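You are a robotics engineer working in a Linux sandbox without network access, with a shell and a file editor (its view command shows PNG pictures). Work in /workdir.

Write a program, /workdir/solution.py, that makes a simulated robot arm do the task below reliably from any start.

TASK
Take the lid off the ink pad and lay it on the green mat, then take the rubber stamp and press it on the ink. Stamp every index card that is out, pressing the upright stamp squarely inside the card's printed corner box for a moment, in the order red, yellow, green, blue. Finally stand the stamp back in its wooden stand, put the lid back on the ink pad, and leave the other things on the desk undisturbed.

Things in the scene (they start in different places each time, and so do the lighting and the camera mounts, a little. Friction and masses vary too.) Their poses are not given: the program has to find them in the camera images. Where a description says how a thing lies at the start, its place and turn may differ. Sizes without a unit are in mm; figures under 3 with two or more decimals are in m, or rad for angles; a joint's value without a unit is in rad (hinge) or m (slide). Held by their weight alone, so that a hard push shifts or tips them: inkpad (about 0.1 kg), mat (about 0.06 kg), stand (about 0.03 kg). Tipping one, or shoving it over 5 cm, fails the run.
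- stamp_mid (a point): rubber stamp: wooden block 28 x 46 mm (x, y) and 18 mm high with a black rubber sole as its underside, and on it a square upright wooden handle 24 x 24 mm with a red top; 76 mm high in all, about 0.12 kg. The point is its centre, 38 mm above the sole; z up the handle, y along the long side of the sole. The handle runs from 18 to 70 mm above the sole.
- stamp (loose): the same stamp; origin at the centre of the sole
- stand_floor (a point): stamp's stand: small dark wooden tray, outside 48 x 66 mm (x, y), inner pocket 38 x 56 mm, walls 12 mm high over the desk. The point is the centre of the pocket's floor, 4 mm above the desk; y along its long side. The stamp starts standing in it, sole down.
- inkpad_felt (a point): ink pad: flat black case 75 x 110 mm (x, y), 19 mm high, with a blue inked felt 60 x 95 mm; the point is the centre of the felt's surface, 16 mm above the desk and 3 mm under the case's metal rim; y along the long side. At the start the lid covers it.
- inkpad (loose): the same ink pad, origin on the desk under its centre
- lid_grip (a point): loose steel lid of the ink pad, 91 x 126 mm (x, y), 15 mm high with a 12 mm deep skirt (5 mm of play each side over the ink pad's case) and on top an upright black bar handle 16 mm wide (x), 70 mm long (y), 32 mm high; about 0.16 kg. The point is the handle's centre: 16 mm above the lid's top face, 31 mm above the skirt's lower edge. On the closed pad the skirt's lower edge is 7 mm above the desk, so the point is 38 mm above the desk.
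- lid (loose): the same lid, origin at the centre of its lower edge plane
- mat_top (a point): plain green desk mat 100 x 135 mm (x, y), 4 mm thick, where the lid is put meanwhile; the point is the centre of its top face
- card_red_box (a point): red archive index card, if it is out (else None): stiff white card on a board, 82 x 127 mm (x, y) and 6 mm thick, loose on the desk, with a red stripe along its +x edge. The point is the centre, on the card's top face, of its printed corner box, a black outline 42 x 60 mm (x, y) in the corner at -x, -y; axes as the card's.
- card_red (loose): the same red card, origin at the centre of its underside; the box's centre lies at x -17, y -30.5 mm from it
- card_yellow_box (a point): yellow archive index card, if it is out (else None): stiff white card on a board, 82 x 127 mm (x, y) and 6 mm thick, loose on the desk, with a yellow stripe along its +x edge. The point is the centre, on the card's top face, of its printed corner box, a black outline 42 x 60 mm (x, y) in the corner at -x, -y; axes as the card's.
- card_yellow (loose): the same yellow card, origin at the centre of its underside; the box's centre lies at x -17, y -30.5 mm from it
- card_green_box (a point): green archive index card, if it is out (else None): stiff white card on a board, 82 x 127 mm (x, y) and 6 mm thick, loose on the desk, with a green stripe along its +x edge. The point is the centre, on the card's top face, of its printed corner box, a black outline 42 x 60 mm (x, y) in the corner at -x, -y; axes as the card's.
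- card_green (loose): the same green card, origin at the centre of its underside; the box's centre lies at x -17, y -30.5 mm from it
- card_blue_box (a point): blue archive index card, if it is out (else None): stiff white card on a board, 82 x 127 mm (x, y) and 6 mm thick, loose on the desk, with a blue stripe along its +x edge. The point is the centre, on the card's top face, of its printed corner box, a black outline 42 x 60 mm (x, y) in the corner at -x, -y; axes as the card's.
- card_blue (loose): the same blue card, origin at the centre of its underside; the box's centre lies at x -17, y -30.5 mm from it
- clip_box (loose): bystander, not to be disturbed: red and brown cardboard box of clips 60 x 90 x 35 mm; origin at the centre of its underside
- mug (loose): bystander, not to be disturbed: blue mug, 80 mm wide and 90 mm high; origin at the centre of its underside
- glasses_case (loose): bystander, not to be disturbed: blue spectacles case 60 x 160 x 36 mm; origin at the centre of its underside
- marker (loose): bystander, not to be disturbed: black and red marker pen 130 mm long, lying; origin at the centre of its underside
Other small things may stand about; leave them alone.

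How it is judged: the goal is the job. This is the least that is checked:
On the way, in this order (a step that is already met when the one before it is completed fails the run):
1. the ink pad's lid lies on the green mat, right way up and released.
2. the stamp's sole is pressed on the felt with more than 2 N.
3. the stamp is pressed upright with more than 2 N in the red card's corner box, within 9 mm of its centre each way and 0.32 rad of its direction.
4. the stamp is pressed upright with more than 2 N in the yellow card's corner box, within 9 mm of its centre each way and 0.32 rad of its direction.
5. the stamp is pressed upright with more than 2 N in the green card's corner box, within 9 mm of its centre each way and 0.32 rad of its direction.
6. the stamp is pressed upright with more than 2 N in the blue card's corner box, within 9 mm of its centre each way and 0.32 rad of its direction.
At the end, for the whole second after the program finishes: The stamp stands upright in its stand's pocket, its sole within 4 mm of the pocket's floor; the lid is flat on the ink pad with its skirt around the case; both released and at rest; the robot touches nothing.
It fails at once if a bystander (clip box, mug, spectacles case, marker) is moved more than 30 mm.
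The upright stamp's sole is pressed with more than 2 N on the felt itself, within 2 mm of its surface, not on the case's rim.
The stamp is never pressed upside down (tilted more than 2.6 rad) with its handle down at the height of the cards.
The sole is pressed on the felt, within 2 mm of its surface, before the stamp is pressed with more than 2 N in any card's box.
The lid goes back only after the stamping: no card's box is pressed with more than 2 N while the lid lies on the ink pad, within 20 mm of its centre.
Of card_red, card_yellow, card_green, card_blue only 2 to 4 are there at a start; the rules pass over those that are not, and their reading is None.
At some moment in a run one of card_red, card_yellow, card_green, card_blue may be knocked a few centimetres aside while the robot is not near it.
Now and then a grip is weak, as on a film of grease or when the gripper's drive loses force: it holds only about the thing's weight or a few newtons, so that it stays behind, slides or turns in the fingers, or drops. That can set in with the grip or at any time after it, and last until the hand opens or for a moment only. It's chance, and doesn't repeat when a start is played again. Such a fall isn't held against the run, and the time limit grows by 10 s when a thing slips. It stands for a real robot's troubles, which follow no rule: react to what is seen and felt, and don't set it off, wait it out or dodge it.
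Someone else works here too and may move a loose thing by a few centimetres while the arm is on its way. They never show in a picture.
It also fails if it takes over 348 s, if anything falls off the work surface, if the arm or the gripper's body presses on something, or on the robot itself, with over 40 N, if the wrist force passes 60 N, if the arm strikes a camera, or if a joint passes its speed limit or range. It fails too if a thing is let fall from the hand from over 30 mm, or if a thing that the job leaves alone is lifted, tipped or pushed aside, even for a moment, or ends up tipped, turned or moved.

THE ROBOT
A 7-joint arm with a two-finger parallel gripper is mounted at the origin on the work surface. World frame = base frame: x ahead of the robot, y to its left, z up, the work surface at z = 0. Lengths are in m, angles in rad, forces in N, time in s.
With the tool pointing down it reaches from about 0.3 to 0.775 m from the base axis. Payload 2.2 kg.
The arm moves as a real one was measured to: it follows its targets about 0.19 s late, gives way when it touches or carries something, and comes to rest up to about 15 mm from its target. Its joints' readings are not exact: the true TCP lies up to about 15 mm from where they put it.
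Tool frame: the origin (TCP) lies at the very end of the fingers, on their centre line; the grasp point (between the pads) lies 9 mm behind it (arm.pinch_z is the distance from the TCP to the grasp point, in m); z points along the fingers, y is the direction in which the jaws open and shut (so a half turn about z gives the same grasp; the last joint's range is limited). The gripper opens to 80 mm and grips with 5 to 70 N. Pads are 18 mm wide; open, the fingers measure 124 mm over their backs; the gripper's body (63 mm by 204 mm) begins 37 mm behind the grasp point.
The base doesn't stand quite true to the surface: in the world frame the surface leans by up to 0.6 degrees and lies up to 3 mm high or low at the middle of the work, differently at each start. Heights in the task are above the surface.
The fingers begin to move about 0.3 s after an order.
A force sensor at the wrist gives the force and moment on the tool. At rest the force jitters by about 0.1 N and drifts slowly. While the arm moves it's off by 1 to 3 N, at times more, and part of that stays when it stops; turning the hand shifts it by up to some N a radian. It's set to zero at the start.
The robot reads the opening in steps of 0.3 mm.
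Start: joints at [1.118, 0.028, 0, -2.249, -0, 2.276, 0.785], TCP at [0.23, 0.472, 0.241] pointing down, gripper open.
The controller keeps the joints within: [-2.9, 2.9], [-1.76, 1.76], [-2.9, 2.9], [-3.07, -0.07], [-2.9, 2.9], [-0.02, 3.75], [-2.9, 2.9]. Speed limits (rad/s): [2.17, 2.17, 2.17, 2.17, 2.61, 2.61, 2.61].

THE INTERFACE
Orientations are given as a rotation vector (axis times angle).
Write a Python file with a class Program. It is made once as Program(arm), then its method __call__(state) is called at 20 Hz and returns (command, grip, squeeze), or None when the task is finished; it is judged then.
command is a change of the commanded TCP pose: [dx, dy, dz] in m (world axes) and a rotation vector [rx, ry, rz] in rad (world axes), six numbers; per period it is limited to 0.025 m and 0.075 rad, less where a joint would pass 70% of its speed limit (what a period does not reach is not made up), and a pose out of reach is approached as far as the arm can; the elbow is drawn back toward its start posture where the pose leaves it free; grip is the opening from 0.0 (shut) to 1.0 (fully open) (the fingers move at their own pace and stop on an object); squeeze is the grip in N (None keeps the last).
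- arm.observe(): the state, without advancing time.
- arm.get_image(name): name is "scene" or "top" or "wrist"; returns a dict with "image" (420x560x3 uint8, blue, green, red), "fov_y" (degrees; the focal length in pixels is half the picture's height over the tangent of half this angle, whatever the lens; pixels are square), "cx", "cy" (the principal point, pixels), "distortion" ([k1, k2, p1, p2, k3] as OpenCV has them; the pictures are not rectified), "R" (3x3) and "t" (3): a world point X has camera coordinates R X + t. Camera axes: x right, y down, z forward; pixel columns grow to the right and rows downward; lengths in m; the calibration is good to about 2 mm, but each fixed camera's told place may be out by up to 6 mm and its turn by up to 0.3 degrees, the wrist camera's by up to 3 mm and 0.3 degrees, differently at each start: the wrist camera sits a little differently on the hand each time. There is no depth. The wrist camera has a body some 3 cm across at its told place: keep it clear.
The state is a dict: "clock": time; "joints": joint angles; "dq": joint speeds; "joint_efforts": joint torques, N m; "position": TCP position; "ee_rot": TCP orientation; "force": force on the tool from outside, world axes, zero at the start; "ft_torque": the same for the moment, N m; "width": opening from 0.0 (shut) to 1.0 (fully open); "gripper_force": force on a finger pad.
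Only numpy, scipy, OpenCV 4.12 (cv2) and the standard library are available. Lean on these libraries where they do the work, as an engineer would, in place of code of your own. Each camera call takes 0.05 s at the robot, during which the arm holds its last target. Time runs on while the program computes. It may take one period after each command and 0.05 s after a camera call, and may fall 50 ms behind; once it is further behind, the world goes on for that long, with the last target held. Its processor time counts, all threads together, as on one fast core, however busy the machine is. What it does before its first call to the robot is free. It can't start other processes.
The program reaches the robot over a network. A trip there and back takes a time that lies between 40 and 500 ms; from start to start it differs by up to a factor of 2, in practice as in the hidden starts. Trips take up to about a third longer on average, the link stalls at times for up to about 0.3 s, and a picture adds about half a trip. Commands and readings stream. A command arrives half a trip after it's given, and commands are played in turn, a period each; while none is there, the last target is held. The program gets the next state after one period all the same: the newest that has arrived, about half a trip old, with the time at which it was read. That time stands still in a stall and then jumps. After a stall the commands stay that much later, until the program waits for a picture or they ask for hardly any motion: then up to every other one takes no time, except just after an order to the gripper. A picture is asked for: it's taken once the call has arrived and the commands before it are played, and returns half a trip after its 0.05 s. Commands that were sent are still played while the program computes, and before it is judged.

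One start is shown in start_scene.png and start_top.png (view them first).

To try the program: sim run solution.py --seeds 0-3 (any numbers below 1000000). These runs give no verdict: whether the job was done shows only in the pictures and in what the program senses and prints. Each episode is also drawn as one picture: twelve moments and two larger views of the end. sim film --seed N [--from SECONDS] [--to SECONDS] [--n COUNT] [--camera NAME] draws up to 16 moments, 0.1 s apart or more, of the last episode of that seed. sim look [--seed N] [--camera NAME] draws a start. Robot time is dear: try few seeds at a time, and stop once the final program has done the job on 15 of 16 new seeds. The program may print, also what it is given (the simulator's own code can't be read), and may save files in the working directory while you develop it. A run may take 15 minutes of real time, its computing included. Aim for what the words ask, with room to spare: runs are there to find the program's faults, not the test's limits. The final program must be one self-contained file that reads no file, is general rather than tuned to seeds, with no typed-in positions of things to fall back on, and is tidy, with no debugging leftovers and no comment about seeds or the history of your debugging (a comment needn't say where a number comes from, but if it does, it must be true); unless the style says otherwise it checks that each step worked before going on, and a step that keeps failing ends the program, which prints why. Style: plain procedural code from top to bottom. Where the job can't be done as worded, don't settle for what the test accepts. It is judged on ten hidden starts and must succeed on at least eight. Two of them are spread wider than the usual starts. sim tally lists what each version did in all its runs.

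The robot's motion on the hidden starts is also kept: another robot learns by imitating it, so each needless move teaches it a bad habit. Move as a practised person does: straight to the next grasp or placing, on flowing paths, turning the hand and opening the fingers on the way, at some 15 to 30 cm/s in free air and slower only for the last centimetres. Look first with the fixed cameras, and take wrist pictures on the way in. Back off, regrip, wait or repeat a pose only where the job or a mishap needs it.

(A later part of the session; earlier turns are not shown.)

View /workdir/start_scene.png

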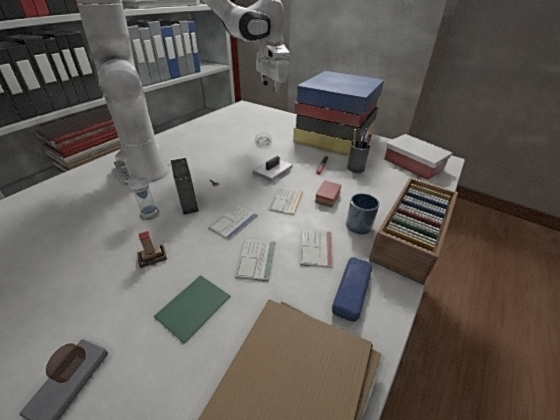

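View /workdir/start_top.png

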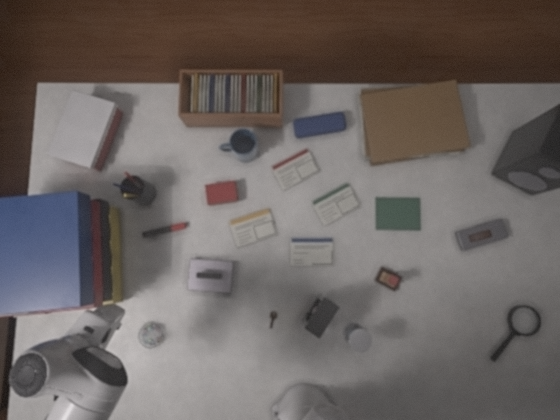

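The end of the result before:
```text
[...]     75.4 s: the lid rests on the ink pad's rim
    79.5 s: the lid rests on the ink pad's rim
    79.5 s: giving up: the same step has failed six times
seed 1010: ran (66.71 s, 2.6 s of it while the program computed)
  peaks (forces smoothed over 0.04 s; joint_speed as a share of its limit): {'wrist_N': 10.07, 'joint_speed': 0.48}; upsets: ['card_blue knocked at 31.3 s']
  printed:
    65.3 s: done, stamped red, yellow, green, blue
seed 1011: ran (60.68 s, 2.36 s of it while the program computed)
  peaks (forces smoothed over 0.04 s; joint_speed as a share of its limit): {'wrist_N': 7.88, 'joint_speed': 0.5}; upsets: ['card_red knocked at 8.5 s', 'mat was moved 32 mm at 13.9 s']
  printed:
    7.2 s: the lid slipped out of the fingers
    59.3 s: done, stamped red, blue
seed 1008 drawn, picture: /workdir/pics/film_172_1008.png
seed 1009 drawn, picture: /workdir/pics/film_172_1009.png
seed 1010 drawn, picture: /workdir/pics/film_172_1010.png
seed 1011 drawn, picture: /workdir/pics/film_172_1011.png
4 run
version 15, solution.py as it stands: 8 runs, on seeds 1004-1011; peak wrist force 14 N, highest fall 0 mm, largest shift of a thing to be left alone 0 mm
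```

```bash
cd /workdir && sim film --seed 1009 --camera wrist --from 47 --to 67 --n 16; sim film --seed 1009 --camera scene --from 47 --to 67 --n 16
```

View /workdir/pics/film_172_1009.png

```text
picture: /workdir/pics/part_12_1009.png
picture: /workdir/pics/part_13_1009.png
```

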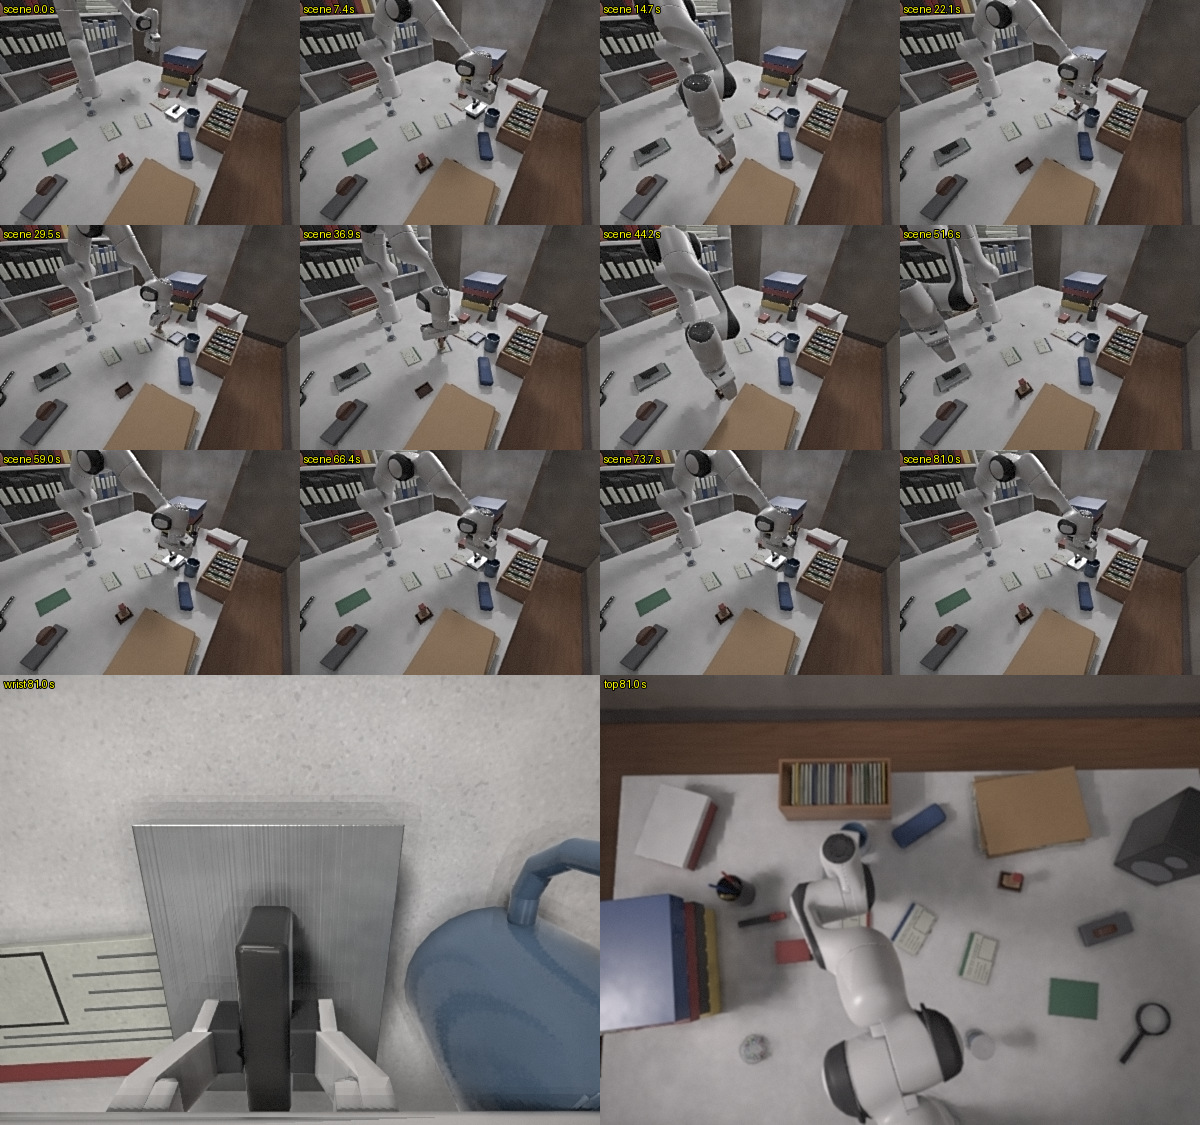

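View /workdir/pics/part_12_1009.png

```bash
cd /workdir && sim film --seed 1009 --camera scene --from 78.4 --to 81 --n 2;  sim film --seed 1009 --camera wrist --from 76 --to 80 --n 12
```

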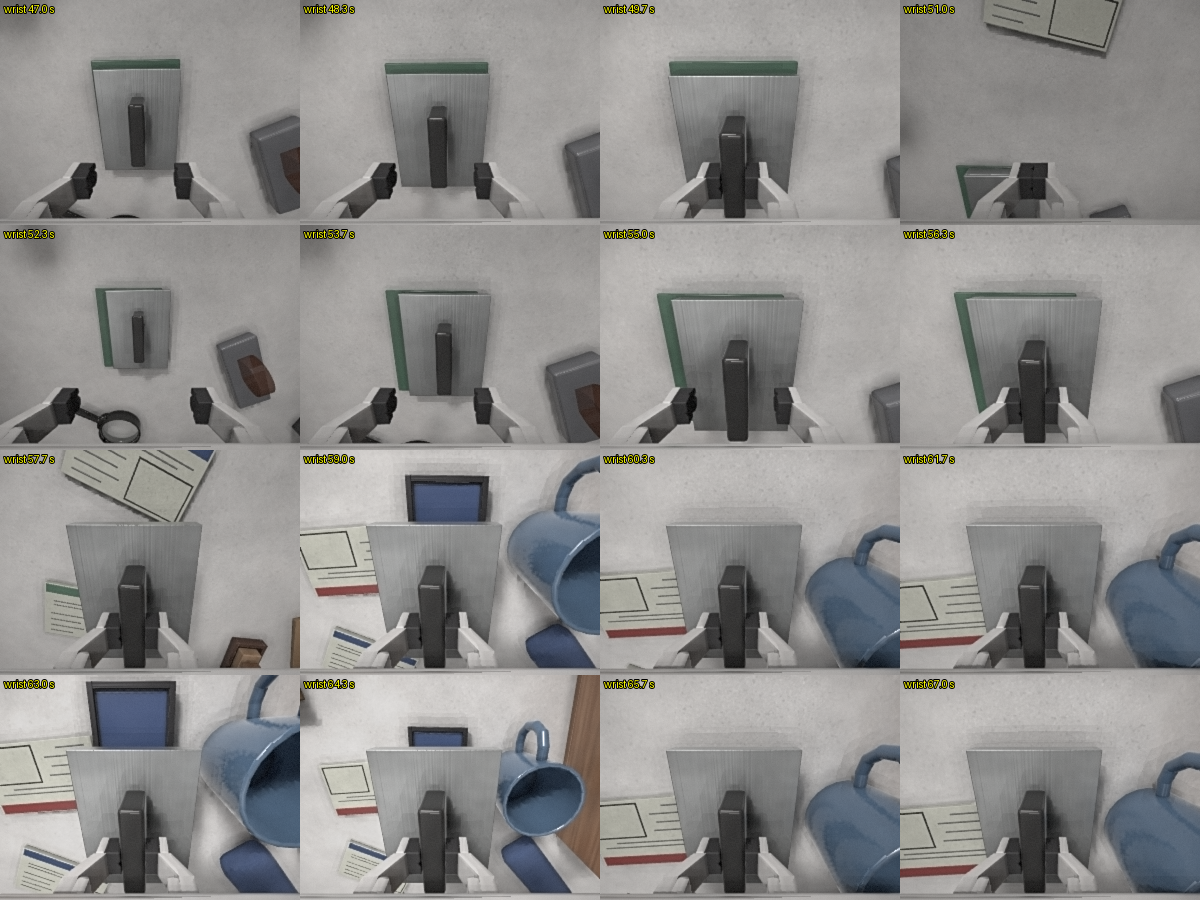

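```text
picture: /workdir/pics/part_14_1009.png
picture: /workdir/pics/part_15_1009.png
```

```bash
cd /workdir && sim film --seed 1009 --camera scene --from 5.6 --to 6.6 --n 2; sim film --seed 1009 --camera wrist --from 2.5 --to 8 --n 12; python3 -c "
import cv2,numpy as np
c=lambda f,x:cv2.resize(cv2.imread(f)[90:290,x+270:x+450],None,fx=3.3,fy=3.3,interpolation=cv2.INTER_CUBIC)
cv2.imwrite('pics/a.png',np.hstack([c('pics/part_16_1009.png',600),c('pics/part_14_1009.png',600)]))"
```

View /workdir/pics/a.png

View /workdir/pics/part_17_1009.png

View /workdir/pics/part_15_1009.png

```text
picture: /workdir/pics/part_16_1009.png
picture: /workdir/pics/part_17_1009.png
```

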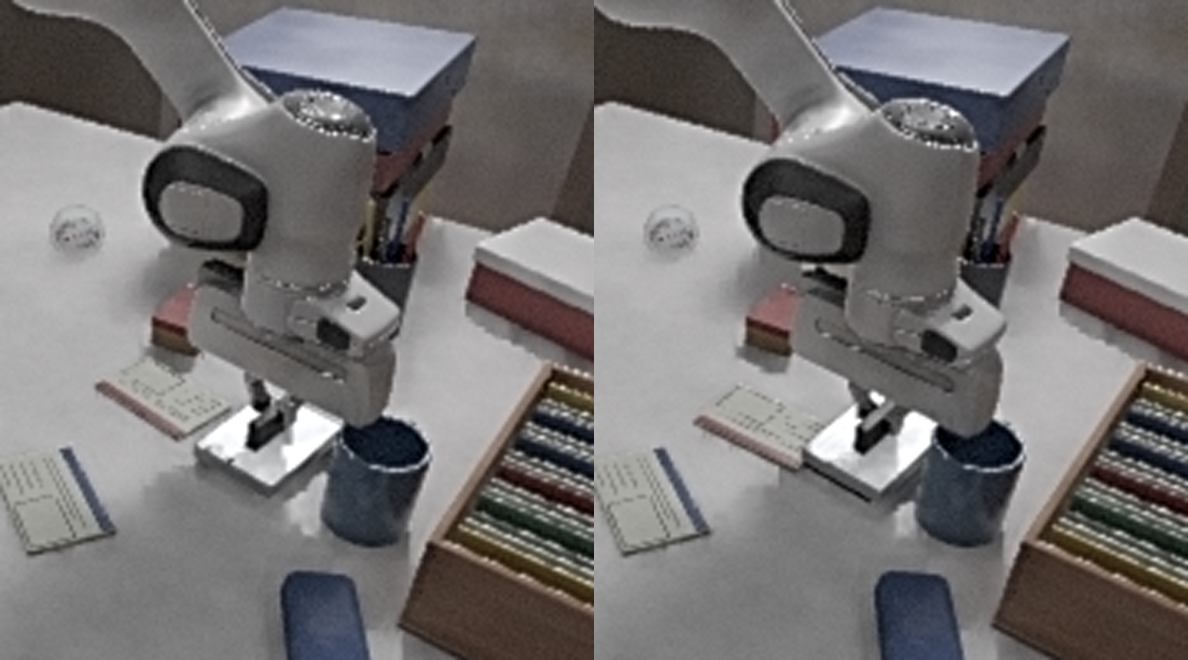

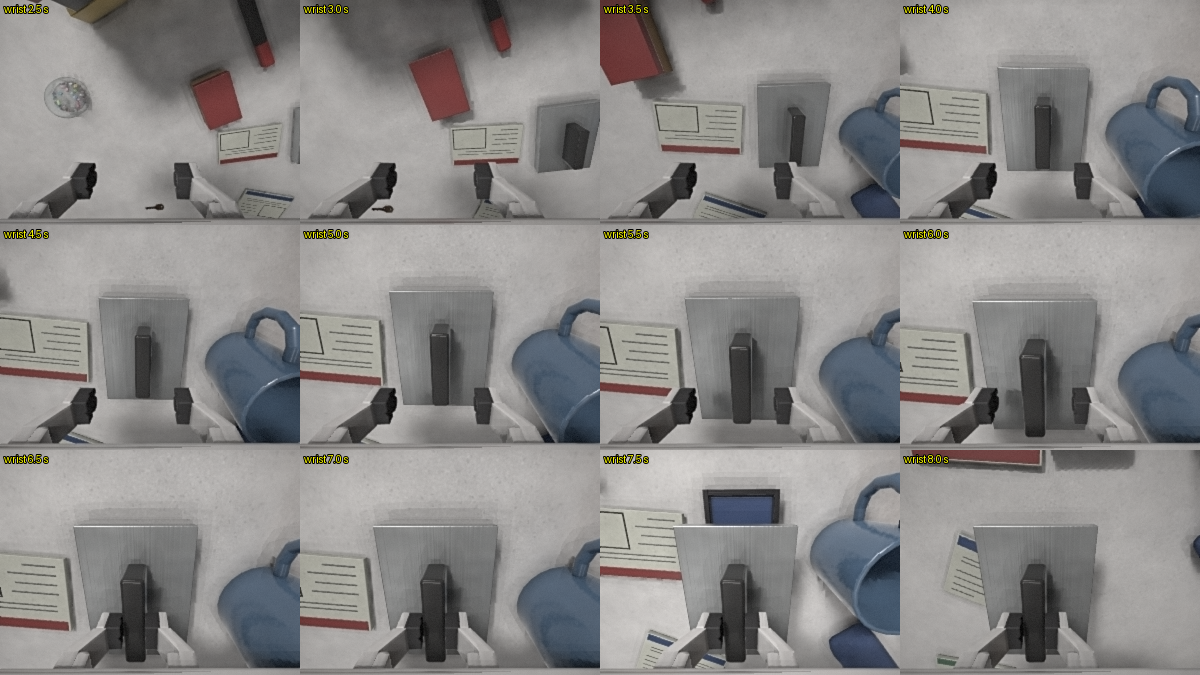

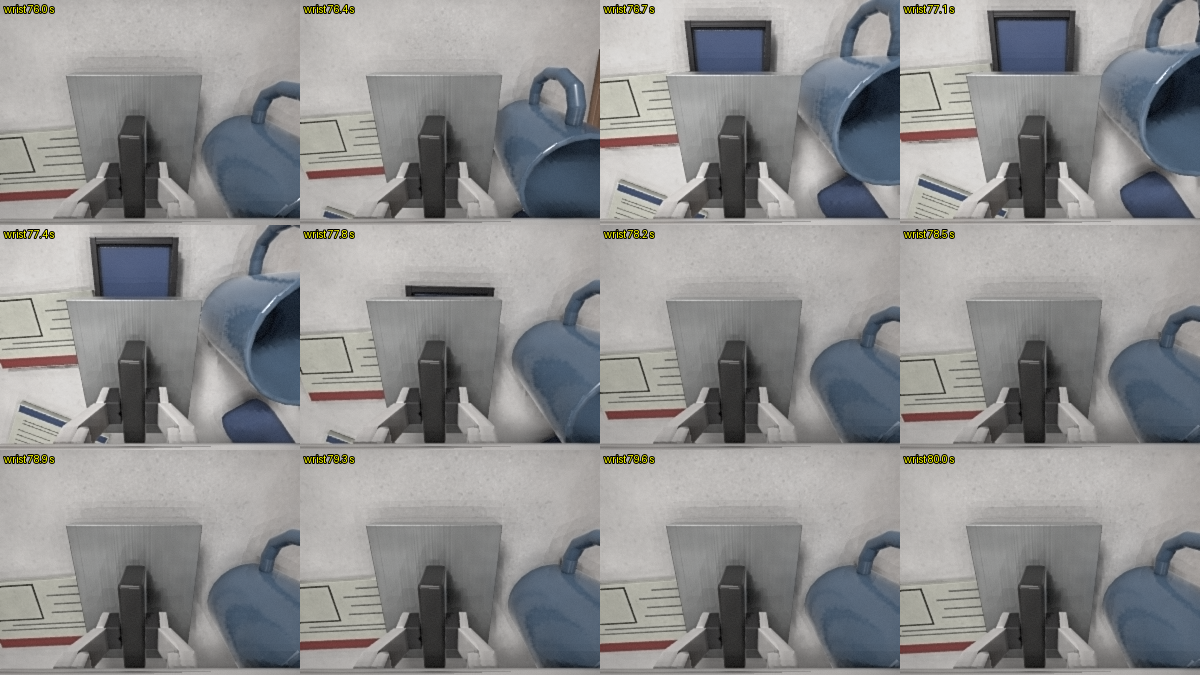

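```bash
cd /workdir && sim run dev/logged.py --seeds 1009 | tee out.txt; cat dev/st.py
```

```bash
cd /workdir && cat dev/a_vision.py dev/b_survey.py
```

```text
seed 1009: ran (78.9 s, 2.54 s of it while the program computed)
  peaks (forces smoothed over 0.04 s; joint_speed as a share of its limit): {'wrist_N': 8.07, 'joint_speed': 0.39}; upsets: ['card_red knocked at 7.5 s', 'mat was moved 32 mm at 8.5 s']
  printed:
      3.6 lid q0.83 d[7.3 -6.7 6.7 -1 -2 2]
      6.1      gripped lid 15.3 1.4 0.3 9.1 5 -4 9 lean 0.00 
      9.8 mat q0.87 d[-34.7 -19.0 -10.2 0 0 2] hand[1.3 -0.6 9.5 -2 -17 2]
     11.7      lower 1.9s lag 4 felt 3.0 2.2 -0.6 3.3 0 4 -2
     14.6 stamp q0.72 d[4.6 7.2 2.6 0 -1 -73]
     17.2      gripped stamp 23.6 1.6 0.1 0.4 8 -1 -7 lean 0.00 
     19.8 pad q0.85 d[10.9 -6.8 -0.8 0 0 -8] hand[-2.1 -1.0 3.0 -1 -29 -1]
     23.0      lower 3.2s lag 4 felt 5.0 0.9 0.5 -1.7 -8 1 -6
     23.3 pad q0.66 d[0.1 1.0 0.3 -0 0 -6] hand[-3.0 -1.2 2.6 -1 -37 -2] OFF[0.7 -1.0 -2.3] 0.000
     25.8 red q1.00 d[48.7 -32.9 0.2 -0 -0 173] hand[-3.0 -1.0 0.8 1 -34 -1]
     26.9 red q1.00 d[-0.8 -1.9 -2.6 -0 -0 2] hand[-3.0 -1.2 0.9 1 -32 -1]
     29.0      lower 2.0s lag 4 felt 5.2 1.4 0.1 -0.5 -10 0 -2
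     29.2 red q0.99 d[-1.0 1.5 0.5 -0 -0 -1] hand[-2.8 -1.4 0.4 3 -39 -1] OFF[1.6 2.3 -0.6] -0.002
     31.7 green q1.00 d[3.1 1.7 -4.4 0 -0 11] hand[-2.7 -0.9 -0.1 1 -47 -1]
     33.9      lower 2.1s lag 4 felt 5.3 2.3 -0.5 -0.3 -2 5 1
     34.1 green q1.00 d[0.2 0.5 0.1 0 -0 6] hand[-2.6 -1.0 -0.3 2 -49 -1] OFF[-0.6 -2.2 -0.3] -0.007
     35.9 blue q1.00 d[4.2 -0.3 -2.4 -0 -0 15] hand[-2.5 -0.9 -0.7 1 -53 -1]
     38.2      lower 2.3s lag 4 felt 4.6 0.6 -0.2 0.2 8 7 -1
     38.5 blue q0.98 d[-0.4 0.7 -0.3 0 -0 6] hand[-2.2 -1.1 -1.4 3 -57 -1] OFF[-0.6 -0.9 1.2] -0.007
     40.8 stand q0.92 d[-0.4 -1.3 -3.4 -0 0 18] hand[-2.7 -0.9 -0.8 -1 -59 -1]
     44.0      lower 3.2s lag 4 felt 3.4 1.6 -1.2 1.6 8 -1 -1
     47.7 lid q0.81 d[-0.2 -3.0 1.3 -1 1 -14]
     50.2      gripped lid 15.6 0.9 0.2 1.4 3 -2 3 lean 0.00 
     53.6 pad q0.98 d[0.5 3.1 -1.3 -0 -0 -2] hand[-0.1 -1.4 3.3 2 -10 -1]
     55.7      lower 2.1s lag 5 felt 3.6 0.9 -1.7 7.7 -10 -2 -3
    55.7 s: the lid rests on the ink pad's rim
     57.2 pad q0.96 d[-0.1 -1.2 -0.6 -0 -0 4] hand[-0.3 -1.5 3.5 -0 -15 -3]
     60.0      lower 2.9s lag 5 felt 3.7 2.3 -0.0 8.6 -6 0 -3
    60.0 s: the lid rests on the ink pad's rim
     61.5 pad q0.91 d[0.2 -0.7 -0.3 -0 -0 -1] hand[-0.3 -1.5 3.5 -1 -18 -4]
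     64.7      lower 3.2s lag 5 felt 4.5 3.0 0.4 8.7 -11 -3 -2
    64.7 s: the lid rests on the ink pad's rim
     66.2 pad q0.96 d[0.8 -1.3 0.5 -0 -0 1] hand[-0.4 -1.5 3.3 -1 -19 -3]
     68.8      lower 2.6s lag 5 felt 4.0 1.6 0.5 8.4 -12 -2 -0
    68.8 s: the lid rests on the ink pad's rim
     70.3 pad q0.95 d[-0.0 -1.1 -0.2 -0 -0 1] hand[-0.3 -1.5 3.3 -2 -19 -4]
     73.1      lower 2.8s lag 5 felt 4.7 2.7 0.7 8.6 -11 -3 -1
    73.1 s: the lid rests on the ink pad's rim
     74.7 pad q0.91 d[-0.1 -0.9 -0.2 -0 -0 -3] hand[-0.4 -1.5 3.4 -2 -19 -4]
     77.4      lower 2.7s lag 5 felt 3.7 2.2 0.5 8.9 -11 -1 -1
    77.4 s: the lid rests on the ink pad's rim
    77.4 s: giving up: the same step has failed six times
    log 7281 drift 0.5 25.0 0.0
seed 1009 drawn, picture: /workdir/pics/film_173_1009.png
1 run
import pickle,glob,time,sys
exec(open('dev/a_vision.py').read()+open('dev/b_survey.py').read())
fs=sorted(glob.glob('data/s_*.pkl'))[int(sys.argv[1]):int(sys.argv[2])]
ims=[];hs=[]
for k,f in enumerate(fs):
    d=pickle.load(open(f,'rb')); t0=time.time()
    V=[make_view(d[n]) for n in('top','scene')]; col=plan_view(V[0],.005)
    r={n:(0,T) for n,T in find_cards(V,col).items()}; t1=time.time(); r['mat']=find_mat(V,col); r['lid']=find_lid(V); r['stand']=find_stand(V); t2=time.time()
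    kn=[(T,MODELS[n]) for n,(s,T) in r.items() if T is not None]+[(raised(r['stand'][1],.004),MODELS['stamp'])]
    h=clutter_heights(V,kn); t3=time.time()
    print(k,list(r),' '.join('%s %.2f'%(n,s) for n,(s,T) in r.items() if s),'| %.2f %.2f %.2f'%(t1-t0,t2-t1,t3-t2))
    im=cv2.resize(cv2.convertScaleAbs(V[0].image,alpha=1.3),None,fx=1.5,fy=1.5)
    for T,parts in kn:
        for p in project(V[0],apply(T,outline(V[0],parts,T,.01).points)): cv2.circle(im,tuple((p*1.5+.5).astype(int)),1,(0,255,0),-1)
    ims.append(im[170:500,140:700])
    hs.append(cv2.resize(cv2.applyColorMap((h[::-1,::-1]*1000).astype('u1'),cv2.COLORMAP_JET),(560,330)))
for k in range(0,len(ims),12):
  for n,I in(('d',ims),('h',hs)): cv2.imwrite(f'pics/{n}{k}.png',np.vstack([np.hstack(I[k+i:k+i+3]) for i in range(0,12,3)]))
```

```text
"""Ink a rubber stamp and stamp the index cards, in colour order.

The fixed cameras give the layout of the desk.  On the way in to each thing a
wrist picture gives its pose, and that of whatever the hand holds, by fitting
the outlines of simple box models.  Contacts are checked with the force sensor.

Poses are 4x4 matrices in the world frame; lengths are in m unless marked mm.
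"""
import itertools
from types import SimpleNamespace

import cv2
import numpy as np
from scipy.spatial.transform import Rotation

MM = 0.001


# ------------------------------------------------------------------ geometry

def pose(x=0.0, y=0.0, z=0.0, turn=(0.0, 0.0, 0.0)):
    T = np.eye(4)
    T[:3, :3] = cv2.Rodrigues(np.array(turn, float))[0]
    T[:3, 3] = x, y, z
    return T


def level_pose(x=0.0, y=0.0, z=0.0, yaw=0.0):
    return pose(x, y, z, (0.0, 0.0, yaw))


def yaw_of(T):
    return np.arctan2(T[1, 0] - T[0, 1], T[0, 0] + T[1, 1])


def jaw_heading(tool):
    return np.arctan2(tool[1, 1], tool[0, 1])


def tilt_of(T):
    """The angle between the frame's z axis and the vertical, up or down."""
    return np.arccos(min(abs(T[2, 2]), 1.0))


def levelled(T):
    return level_pose(*T[:3, 3], yaw_of(T))


def moved(T, step):
    """T shifted by step[:3] and turned about its own origin by step[3:], in world axes."""
    out = pose(*(T[:3, 3] + step[:3]), step[3:])
    out[:3, :3] = out[:3, :3] @ T[:3, :3]
    return out


def spun(T, yaw):
    return moved(T, np.r_[0, 0, 0, 0, 0, yaw])


def raised(T, height):
    return pose(z=height) @ T


def step_between(A, B):
    """The step for which moved(A, step) is B."""
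    turn = Rotation.from_matrix(B[:3, :3] @ A[:3, :3].T).as_rotvec()
    return np.r_[B[:3, 3] - A[:3, 3], turn]


def apply(T, points):
    return points @ T[:3, :3].T + T[:3, 3]


def wrap(angle, period=2 * np.pi):
    return (angle + period / 2) % period - period / 2


inv = np.linalg.inv
norm = np.linalg.norm


# -------------------------------------------------------------------- models

# What sets a part off from its surroundings: weights on log blue, green, red.
DARK = (-0.33, -0.33, -0.33)
DARK_WOOD = (-1.1, -0.1, 0.9)
PALE_WOOD = (-0.9, 0.1, 1.1)
ANY = (0.0, 0.0, 0.0)
LINE = None    # a thin printed line, not the edge of a patch
TINT = {"red": (-0.5, -0.5, 1.0), "yellow": (-1.0, 0.5, 0.5),
        "green": (-0.3, 1.6, -1.3), "blue": (1.0, -0.2, -0.8)}


def box(size, z, look, at=(0, 0), rounding=0.0, fine=False):
    """A part of a thing, in mm.  Fine parts are left out of the coarse search."""
    return SimpleNamespace(centre=np.array([*at, (z[0] + z[1]) / 2]) * MM,
                           half=np.array([*size, z[1] - z[0]]) * MM / 2,
                           look=look or ANY, line=look is LINE, rounding=rounding * MM, fine=fine)


CORNERS = np.array(list(itertools.product((-1, 1), repeat=3)))
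BOX_AT = (-17, -30.5)
MODELS = {
    "lid": [box((91, 126), (15, 15), ANY), box((15, 69), (15, 47), DARK, rounding=2),
            box((91, 126), (0, 15), ANY, fine=True)],
    "mat": [box((100, 135), (0, 4), TINT["green"])],
    "pad": [box((75, 110), (0, 19), DARK), box((61.5, 96.5), (16, 16), TINT["blue"])],
    "stand": [box((48, 66), (0, 12), DARK_WOOD), box((38, 56), (12, 12), DARK)],
    "stamp": [box((24, 24), (69, 76), TINT["red"], rounding=2.5),
              box((24, 24), (18, 70), ANY, rounding=2.5),
              box((28, 46), (4, 18), PALE_WOOD, rounding=1.5),
              box((28, 46), (0, 4), DARK, fine=True)],
}
for colour, tint in TINT.items():
    MODELS[colour] = [box((11.8, 123), (6, 6), tint, at=(34.6, 0)), box((41, 59), (6, 6), LINE, at=BOX_AT)]


def hand_parts(gap):
    """Fingers and body in the tool frame, generously sized, for an opening of `gap` mm."""
    parts = [box((36, 210), (-70, -46), ANY)]
    for side in (-1, 1):
        parts.append(box((21, 11), (-22, 1), ANY, at=(0, side * (gap / 2 + 10))))
        parts.append(box((24, 18), (-46, -18), ANY, at=(0, side * (gap / 2 + 14))))
    return parts


# -------------------------------------------------------------------- vision

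def make_view(shot):
    """A rectified log-colour picture with its pinhole camera."""
    height, width = shot["image"].shape[:2]
    focal = height / 2 / np.tan(np.radians(shot["fov_y"]) / 2)
    K = np.array([[focal, 0, shot["cx"]], [0, focal, shot["cy"]], [0, 0, 1]])
    image = cv2.undistort(shot["image"], K, np.array(shot["distortion"], float))
    from_world = np.eye(4)
    from_world[:3, :3], from_world[:3, 3] = shot["R"], shot["t"]
    image = cv2.GaussianBlur(image.astype(np.float32), (0, 0), 0.7)
    log = cv2.log(image + 12)
    lines = cv2.morphologyEx(log[..., 1], cv2.MORPH_BLACKHAT, np.ones((7, 7), np.uint8))
    return SimpleNamespace(image=image, log=log, lines=lines, wide_lines=cv2.dilate(lines, np.ones((5, 5), np.uint8)),
                           P=K @ from_world[:3], pose=inv(from_world), focal=focal, size=np.array([width, height]))


def project(view, points):
    h = points @ view.P[:, :3].T + view.P[:, 3]
    return h[..., :2] / h[..., 2:]


def sample(image, pixels):
    """Interpolated values at a 2-D array of pixels."""
    return cv2.remap(image, pixels.astype(np.float32), None, cv2.INTER_LINEAR,
                     borderMode=cv2.BORDER_REPLICATE)


def hidden(points, eye, T, part, margin):
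    """Which points lie behind `part`, grown by `margin`, of a thing at T."""
    to_part = inv(T)
    start = apply(to_part, eye) - part.centre
    rays = apply(to_part, points) - part.centre - start + 1e-12
    a, b = (part.half + margin - start) / rays, (-part.half - margin - start) / rays
    enter, leave = np.minimum(a, b).max(1), np.maximum(a, b).min(1)
    return (enter < leave) & (enter < 1) & (leave > 0)


def outline(view, parts, T, spacing, blockers=()):
    """Points on the parts' visible outlines, about `spacing` apart, in the thing's frame."""
    eye = view.pose[:3, 3]
    local_eye = apply(inv(T), eye)
    points, outward, owner, axis = [], [], [], []
    for index, part in enumerate(parts):
        half = part.half - part.rounding
        e = local_eye - part.centre
        for (a, b, c), sb, sc in itertools.product(((0, 1, 2), (1, 2, 0), (2, 0, 1)), (-1, 1), (-1, 1)):
            if (sb * e[b] > half[b]) == (sc * e[c] > half[c]):
                continue
            length = 2 * half[a] * np.hypot(e[b], e[c]) / norm(e)
            if length < 8 * MM:
                continue
            count = int(length / spacing) + 3
            along = (np.arange(count) + 1.0) / (count + 1) * 2 - 1
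            p, n = np.zeros((count, 3)), np.zeros(3)
            p[:, a], p[:, b], p[:, c] = along * half[a], sb * half[b], sc * half[c]
            n[b], n[c] = p[0, c] - e[c], e[b] - p[0, b]
            n *= np.sign(n @ p[0]) / norm(n)
            points.append(p + part.centre + n * part.rounding)
            outward.append(np.tile(n, (count, 1)))
            owner += [index] * count
            axis += [a] * count
    points, outward, owner = np.vstack(points), np.vstack(outward), np.array(owner)
    world = apply(T, points)
    pixels = project(view, world)
    seen = np.all((pixels > 5) & (pixels < view.size - 6), axis=1)
    for index, part in enumerate(parts):
        if part.half[2] > 0:
            inside = np.all(np.abs(points - part.centre) < part.half - 1.1 * MM, axis=1)
            seen &= (owner == index) | inside | ~hidden(world, eye, T, part, -0.5 * MM)
    for other_pose, other_parts in blockers:
        for part in other_parts:
            seen &= ~hidden(world, eye, other_pose, part, 1.5 * MM)
    facing = outward @ T[:3, :3].T @ view.pose[:3, :2]
    return SimpleNamespace(points=points[seen], axis=np.array(axis)[seen], owner=owner[seen],
                           line=np.array([part.line for part in parts])[owner[seen]],
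                           normals=(facing / norm(facing, axis=1, keepdims=True))[seen],
                           looks=np.array([part.look for part in parts], np.float32)[owner[seen]])


def contrast(difference, looks):
    """How well colour differences (inside minus outside; points x samples x 3) suit each point."""
    value = (difference @ looks[:, :, None])[..., 0]
    plain = ~looks.any(axis=1)
    value[plain] = np.sqrt(np.einsum("ijk,ijk->ij", difference[plain], difference[plain]) / 3)
    return value


def disc(reach, pitch):
    """A grid of shifts along x and y."""
    ticks = np.arange(-round(reach / pitch), round(reach / pitch) + 1) * pitch
    return np.array([(x, y, 0) for x in ticks for y in ticks if np.hypot(x, y) <= reach + pitch / 2])


def search(views, parts, starts, shifts, covered=None):
    """Try each start pose at each shift; returns (score, pose) for each start, best first."""
    parts = [part for part in parts if not part.fine]
    pitch = norm(shifts[1] - shifts[0])
    results = []
    for T in starts:
        score = np.zeros(len(shifts))
        for view in views:
            edge = outline(view, parts, T, 40 * MM)
            if len(edge.points) == 0:
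                continue
            h = (apply(T, edge.points) @ view.P[:, :3].T + view.P[:, 3]).astype(np.float32)
            dh = (shifts @ view.P[:, :3].T).astype(np.float32)
            depth = h[:, 2:] + dh[:, 2]
            pixels = np.dstack([(h[:, :1] + dh[:, 0]) / depth, (h[:, 1:2] + dh[:, 1]) / depth])
            gap = (edge.normals * np.maximum(0.75 * pitch * view.focal / h[:, 2:], 1.2))[:, None]
            value = contrast(sample(view.log, pixels - gap) - sample(view.log, pixels + gap), edge.looks)
            if edge.line.any():
                value[edge.line] = sample(view.wide_lines, pixels[edge.line]) / 2
            value = np.tanh(value / 0.25)
            if covered is not None:
                value += sample(covered, pixels) * (0.15 - value)
            score += value.mean(0) / len(views)
        best = score.argmax()
        results.append((score[best], pose(*shifts[best]) @ T))
    return sorted(results, key=lambda result: -result[0])


def find_edges(view, edge, T, span):
    """For each outline point: its pixel, the offset of the best edge along its normal, the edge's strength."""
    pixels = project(view, apply(T, edge.points))

    def along(image, offsets):
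        return sample(image, pixels[:, None] + edge.normals[:, None] * offsets[..., None])

    offsets = np.arange(-span, span + 0.25, 0.5)
    value = contrast(along(view.log, offsets - 1) - along(view.log, offsets + 1), edge.looks)
    value[edge.line] = along(view.lines, offsets)[edge.line] / 2
    peaks = (value[:, 1:-1] >= value[:, :-2]) & (value[:, 1:-1] > value[:, 2:])
    merit = np.tanh(value[:, 1:-1] / 0.25) * peaks / (1 + (offsets[1:-1] / span) ** 2)
    row, best = np.arange(len(value)), merit.argmax(1) + 1
    offset, strength = offsets[best], value[row, best] * peaks[row, best - 1]

    # An edge lies where the colour is half way from the inside's to the outside's.
    colours = along(view.image, offset[:, None] + np.linspace(-2, 2, 9))
    change = colours[:, :1] - colours[:, -1:]
    inside = np.sum((colours - colours[:, -1:]) * change, 2) / (np.sum(change ** 2, 2) + 1e-3)
    return pixels, offset + (0.5 * np.clip(inside, 0, 1).sum(1) - 2.25) * ~edge.line, strength


def refine(view, parts, T, frame, slack, spans=(8, 5, 3)):
    """Pull the model's outline onto the wrist picture's edges.

    `slack` says how far the pose may be off: three lengths and three angles in the axes of `frame`.
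    Returns the pose and the share of the visible outline that lies on an edge.
    """
    in_frame, x = inv(frame) @ T, np.zeros(6)

    def placed(x):
        return frame @ pose(*(x * slack)[:3], (x * slack)[3:]) @ in_frame

    for span in spans:
        edge = outline(view, parts, placed(x), 4 * MM, view.blockers)
        if len(edge.points) < 12:
            return T, 0.0
        pixels, offset, strength = find_edges(view, edge, placed(x), span)
        weight = np.clip((strength - 0.03) / 0.1, 0, 1)
        rates = [np.sum((project(view, apply(placed(x + d), edge.points)) - pixels) * edge.normals, 1) * 100
                 for d in np.eye(6) / 100]
        rates, step = np.array(rates).T, np.zeros(6)
        for scale in (span, span / 2, span / 3, span / 4):
            trust = weight / np.hypot(1, (rates @ step - offset) / scale) / 1.5
            step = np.linalg.lstsq(np.vstack([rates * trust[:, None], np.eye(6)]),
                                   np.r_[offset * trust, -x], rcond=None)[0]
        x = x + step
    _, offset, strength = find_edges(view, edge, placed(x), 3)
    on_edge = np.clip(2.5 - np.abs(offset), 0, 1) * np.clip(strength / 0.12, 0, 1)
    group = 3 * edge.owner + edge.axis
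    return placed(x), np.average(on_edge, weights=1 / (np.bincount(group)[group] + 10))


def cover_mask(view, blockers, margin=2 * MM):
    """1 where the picture shows the hand or its load, and along its border."""
    mask = np.ones(view.size[::-1], np.float32)
    mask[3:-3, 3:-3] = 0
    for T, parts in blockers:
        for part in parts:
            pixels = project(view, apply(T, part.centre + CORNERS * (part.half + margin)))
            cv2.fillConvexPoly(mask, cv2.convexHull(np.clip(pixels, -3000, 3000).astype(np.int32)), 1.0)
    return mask


# ------------------------------------------------- the desk in the fixed views

CELL = 2.5 * MM
DESK = np.stack(np.broadcast_arrays(*np.mgrid[0.1:0.95:CELL, -0.75:0.75:CELL], 0.0), axis=-1)
RADIUS = norm(DESK, axis=-1)
IN_REACH = (RADIUS > 0.29) & (RADIUS < 0.79)
STRIPE_HUE = {"red": (-0.075, -0.075, 0.15), "yellow": (-0.14, 0.035, 0.105),
              "green": (-0.005, 0.05, -0.045), "blue": (0.115, -0.03, -0.085)}
REST_HEIGHT = {"lid": 7 * MM, "stamp": 4 * MM}


def cells_of(points):
    """Row and column of the desk's cell under each point."""
    return np.clip(np.round((points - DESK[0, 0])[:, :2] / CELL).astype(int), 0, np.array(RADIUS.shape) - 1)


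def plan_view(view, height):
    """Log colours over the desk at `height`, with the desk's own colour taken off."""
    colours = sample(view.log, project(view, DESK + (0, 0, height)))
    return colours - np.median(colours[IN_REACH][::20], axis=0)


def tinge(colours, name):
    """How far log colours lean toward a stripe's hue, 1 being the stripe's usual strength."""
    hue = np.array(STRIPE_HUE[name], np.float32)
    return colours @ hue / (hue @ hue)


def narrow(image, width):
    """What stands out of the image over less than `width`."""
    cells = int(width / CELL) | 1
    return cv2.morphologyEx(image, cv2.MORPH_TOPHAT, np.ones((cells, cells), np.uint8))


def blobs(mask, lengths, widths):
    """Level poses, y along the long side, of the mask's patches of a given size in mm."""
    found = []
    for contour in cv2.findContours((mask & IN_REACH).astype(np.uint8), cv2.RETR_LIST, cv2.CHAIN_APPROX_SIMPLE)[0]:
        (column, row), (a, b), angle = cv2.minAreaRect(contour)
        length, width = (max(a, b) + 1) * CELL / MM, (min(a, b) + 1) * CELL / MM
        if lengths[0] <= length <= lengths[1] and widths[0] <= width <= widths[1]:
            yaw = -np.radians(angle if a >= b else angle + 90)
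            found.append(level_pose(*(DESK[0, 0] + (row * CELL, column * CELL, 0)), yaw))
    return found


def best_match(views, parts, guesses, yaws):
    """The best (score, pose) near any of the guesses, each view being allowed its own small error."""
    best = (-1.0, None)
    for guess in guesses:
        starts = [guess @ level_pose(yaw=yaw) for yaw in yaws]
        score, T = search(views[:1], parts, starts, disc(15 * MM, 3 * MM))[0]
        for view in views[1:]:
            score = 0.7 * score + 0.3 * search([view], parts, [T], disc(15 * MM, 3 * MM))[0][0]
        if score > best[0]:
            best = (score, T)
    return best


def box_ink(views, card):
    """How clearly the card's printed box shows: four dark sides around blank paper."""
    along = np.linspace(-0.8, 0.8, 9)
    rows = [np.c_[along * 21, np.full(9, y)] for y in (-30, 30)]
    rows += [np.c_[np.full(9, x), along * 30] for x in (-21, 21)]
    rows += [np.c_[np.full(9, x), along * 24] for x in (-11, -4, 4, 11)]
    local = np.concatenate([np.array(rows) + BOX_AT, np.full((8, 9, 1), 6.0)], axis=2) * MM
    points = np.array([apply(card @ level_pose(yaw=yaw), local) for yaw in (-0.05, 0, 0.05)])
    points = points[None] + disc(12 * MM, 2 * MM)[:, None, None, None]
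    total = 0.0
    for view in views:
        ink = sample(view.lines, project(view, points).reshape(-1, 9, 2)).mean(1).reshape(-1, 8)
        total += np.max(np.sort(ink[:, :4], axis=1)[:, :2].mean(1) - ink[:, 4:].mean(1))
    return total


def stripe_colour(view, card):
    """The colour of the card's stripe and its strength where it is weakest."""
    local = np.array([[(x, y, 6) for y in np.linspace(-50, 50, 12)] for x in (35, 20, 50)]) * MM
    stripe, *sides = sample(view.log, project(view, apply(card, local))).reshape(3, 3, 4, 3).mean(2)
    change = stripe - np.array(sides)
    name = max(STRIPE_HUE, key=lambda name: tinge(change.mean((0, 1)), name) * norm(STRIPE_HUE[name]))
    return name, tinge(change.mean(0), name).min() * (change[..., 0].mean(1).max() < -0.05)


def find_cards(views, colours):
    """The cards that are out, by colour."""
    plain = cv2.medianBlur((np.ptp(colours, axis=2) < 0.15).astype(np.uint8), 21) > 0
    dark = narrow(-colours[..., 0], 30 * MM)
    masks = [dark > 0.2, dark > 0.35]
    for name in STRIPE_HUE:
        stripes = narrow(tinge(colours, name), 30 * MM)
        masks += [(stripes > level) & (dark > 0.08) for level in (0.3, 0.55)]
    cards, merits, tried = {}, {}, []
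    for guess in (T for mask in masks for T in blobs(mask & plain, (95, 145), (5, 28))):
        if any(norm(guess[:2, 3] - other[:2, 3]) < 6 * MM for other in tried):
            continue
        tried.append(guess)
        _, card = best_match(views[:1], [box((12, 123), (6, 6), (-1, 0, 0), at=(35, 0))],
                             [guess @ pose(x=-35 * MM)], [-0.04, 0.0, 0.04])
        name, strength = stripe_colour(views[0], card)
        if strength < 0.35:
            continue
        ways = [card, card @ level_pose(x=70 * MM, yaw=np.pi)]
        inks = [box_ink(views, way) for way in ways]
        card, merit = ways[np.argmax(inks)], min(strength, 1) * max(inks)
        paper = np.percentile(colours[footprint(card @ pose(x=-8 * MM), (55, 110), 0)][:, 0], 25)
        if max(inks) > 0.025 and paper > -0.55 and merit > merits.get(name, 0):
            cards[name], merits[name] = card, merit
    return cards


def find_mat(views, colours):
    green = np.minimum(colours[..., 1] - colours[..., 2], 3 * (colours[..., 1] - colours[..., 0]))
    green = cv2.morphologyEx(green, cv2.MORPH_OPEN, np.ones((11, 11), np.uint8))
    guesses = [T for level in (0.06, 0.12, 0.2) for T in blobs(green > level, (110, 165), (75, 125))]
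    return best_match(views, MODELS["mat"], guesses, [0.0])


def find_lid(views):
    """The lid: a dark bar on a colourless plate."""
    colours = plan_view(views[0], 45 * MM)
    chroma = np.ptp(cv2.blur(colours, (3, 3)), axis=2)

    def best_of(guesses):
        matches = [best_match(views, MODELS["lid"], [T], [-0.16, -0.08, 0.0, 0.08, 0.16]) for T in guesses]
        return max(((score - 2 * max(chroma[footprint(T, (70, 125), 0)].max() - 0.15, 0), T) for score, T in matches),
                   key=lambda match: match[0], default=(-1.0, None))

    guesses = []
    for width in (30 * MM, 45 * MM):
        bars = narrow(-colours.mean(2), width)
        for T in (T for level in (0.55, 0.38, 0.27, 0.19, 0.13) for T in blobs(bars > level, (50, 95), (8, 40))):
            new = all(norm((T - other)[:2, 3]) > 8 * MM or abs(wrap(yaw_of(T) - yaw_of(other), np.pi)) > 0.1
                      for other in guesses)
            if new and chroma[footprint(T, (60, 120), 0)].max() < 0.27:
                guesses.append(raised(T, REST_HEIGHT["lid"]))
    score, T = best_of(guesses)
    if score > 0.46:
        return score, T

    # Shadows can swallow the handle; then the bars that were found may be the lid's edges.
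    turns = np.arange(0, np.pi, np.pi / 24)
    nearby = [search(views[:1], MODELS["lid"], [spun(T, yaw) for yaw in turns], disc(75 * MM, 5 * MM))[0][1]
              for T in guesses]
    return best_of(guesses + nearby)


def find_stand(views):
    """The stand, with the stamp in it."""
    b, g, r = cv2.split(plan_view(views[0], 80 * MM))
    red = r - g - np.abs(g - b)
    guesses = [T for level in (0.15, 0.25, 0.35) for T in blobs(red > level, (14, 45), (12, 34))]
    parts = [box((48, 66), (0, 12), DARK), box((24, 24), (74, 80), TINT["red"])]
    return best_match(views, parts, guesses, np.arange(0, np.pi, np.pi / 18))


def footprint(T, size, margin):
    """The desk's cells under a rectangle of `size` mm, grown by `margin`."""
    corners = np.array([(-1, -1, 0), (-1, 1, 0), (1, 1, 0), (1, -1, 0)]) * (np.array([*size, 0]) * MM / 2 + margin)
    cells = cells_of(apply(T, corners))[:, ::-1].astype(np.int32)
    return cv2.fillConvexPoly(np.zeros(RADIUS.shape, np.uint8), cells, 1) > 0


def clutter_heights(views, known):
    """For each cell, the greatest height at which both cameras see something other than the desk."""
    masks = []
    for view in views:
        colours = view.log - np.median(sample(view.log, project(view, DESK[IN_REACH][None, ::20]))[0], axis=0)
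        darker = cv2.morphologyEx(colours[..., 1], cv2.MORPH_BLACKHAT, np.ones((41, 41), np.uint8))
        mask = (np.ptp(colours, axis=2) > 0.11) | (darker > 0.5)
        if view is views[1]:
            mask |= colours[..., 1] < -0.45
        masks.append(mask.astype(np.uint8))
    for T, parts in known:
        masks[0][cover_mask(views[0], [(T, parts)], 8 * MM) > 0] = 0
    masks[0] = cv2.morphologyEx(masks[0], cv2.MORPH_OPEN, np.ones((4, 4), np.uint8))
    masks = [cv2.morphologyEx(mask, cv2.MORPH_CLOSE, np.ones((7, 7), np.uint8)) for mask in masks]
    coarse = DESK[::2, ::2]
    heights = np.zeros(coarse.shape[:2], np.float32)
    for height in np.arange(0.01, 0.26, 0.01):
        top, scene = (cv2.remap(mask, project(view, coarse + (0, 0, height)).astype(np.float32), None,
                                cv2.INTER_NEAREST, borderValue=1) for view, mask in zip(views, masks))
        heights[(top > 0) & ((scene > 0) | (height < 0.025)) & (heights > height - 0.035)] = height
    heights = cv2.medianBlur(heights, 3)

    # Over a broad thing this overstates the height, except along its far edge as the scene camera sees it.
    centre = tuple((views[1].pose[1::-1, 3] - coarse[0, 0, 1::-1]) / (2 * CELL))
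    rays, near_top = (cv2.warpPolar(image, (320, 1440), centre, 320, cv2.INTER_NEAREST + cv2.WARP_FILL_OUTLIERS)
                      for image in (heights, cv2.dilate(heights, np.ones((7, 7), np.uint8))))
    for column in range(318, -1, -1):
        near_top[:, column] = np.where(rays[:, column + 1] > 0.025, near_top[:, column + 1], near_top[:, column])
    limit = cv2.warpPolar(near_top, heights.shape[::-1], centre, 320, cv2.INTER_NEAREST + cv2.WARP_INVERSE_MAP)
    heights = np.minimum(heights, cv2.medianBlur(limit, 5))

    # Broad things are flat-topped: streaks that stand out of them are false.
    broad = cv2.morphologyEx((heights > 0).astype(np.uint8), cv2.MORPH_OPEN, np.ones((27, 27), np.uint8))
    count, labels = cv2.connectedComponents(broad)
    for label in range(1, count):
        patch = cv2.dilate((labels == label).astype(np.uint8), np.ones((11, 11), np.uint8)) > 0
        heights[patch] = np.minimum(heights[patch], np.percentile(heights[labels == label], 60) + 0.01)
    return cv2.resize(heights, RADIUS.shape[::-1], interpolation=cv2.INTER_NEAREST)
```

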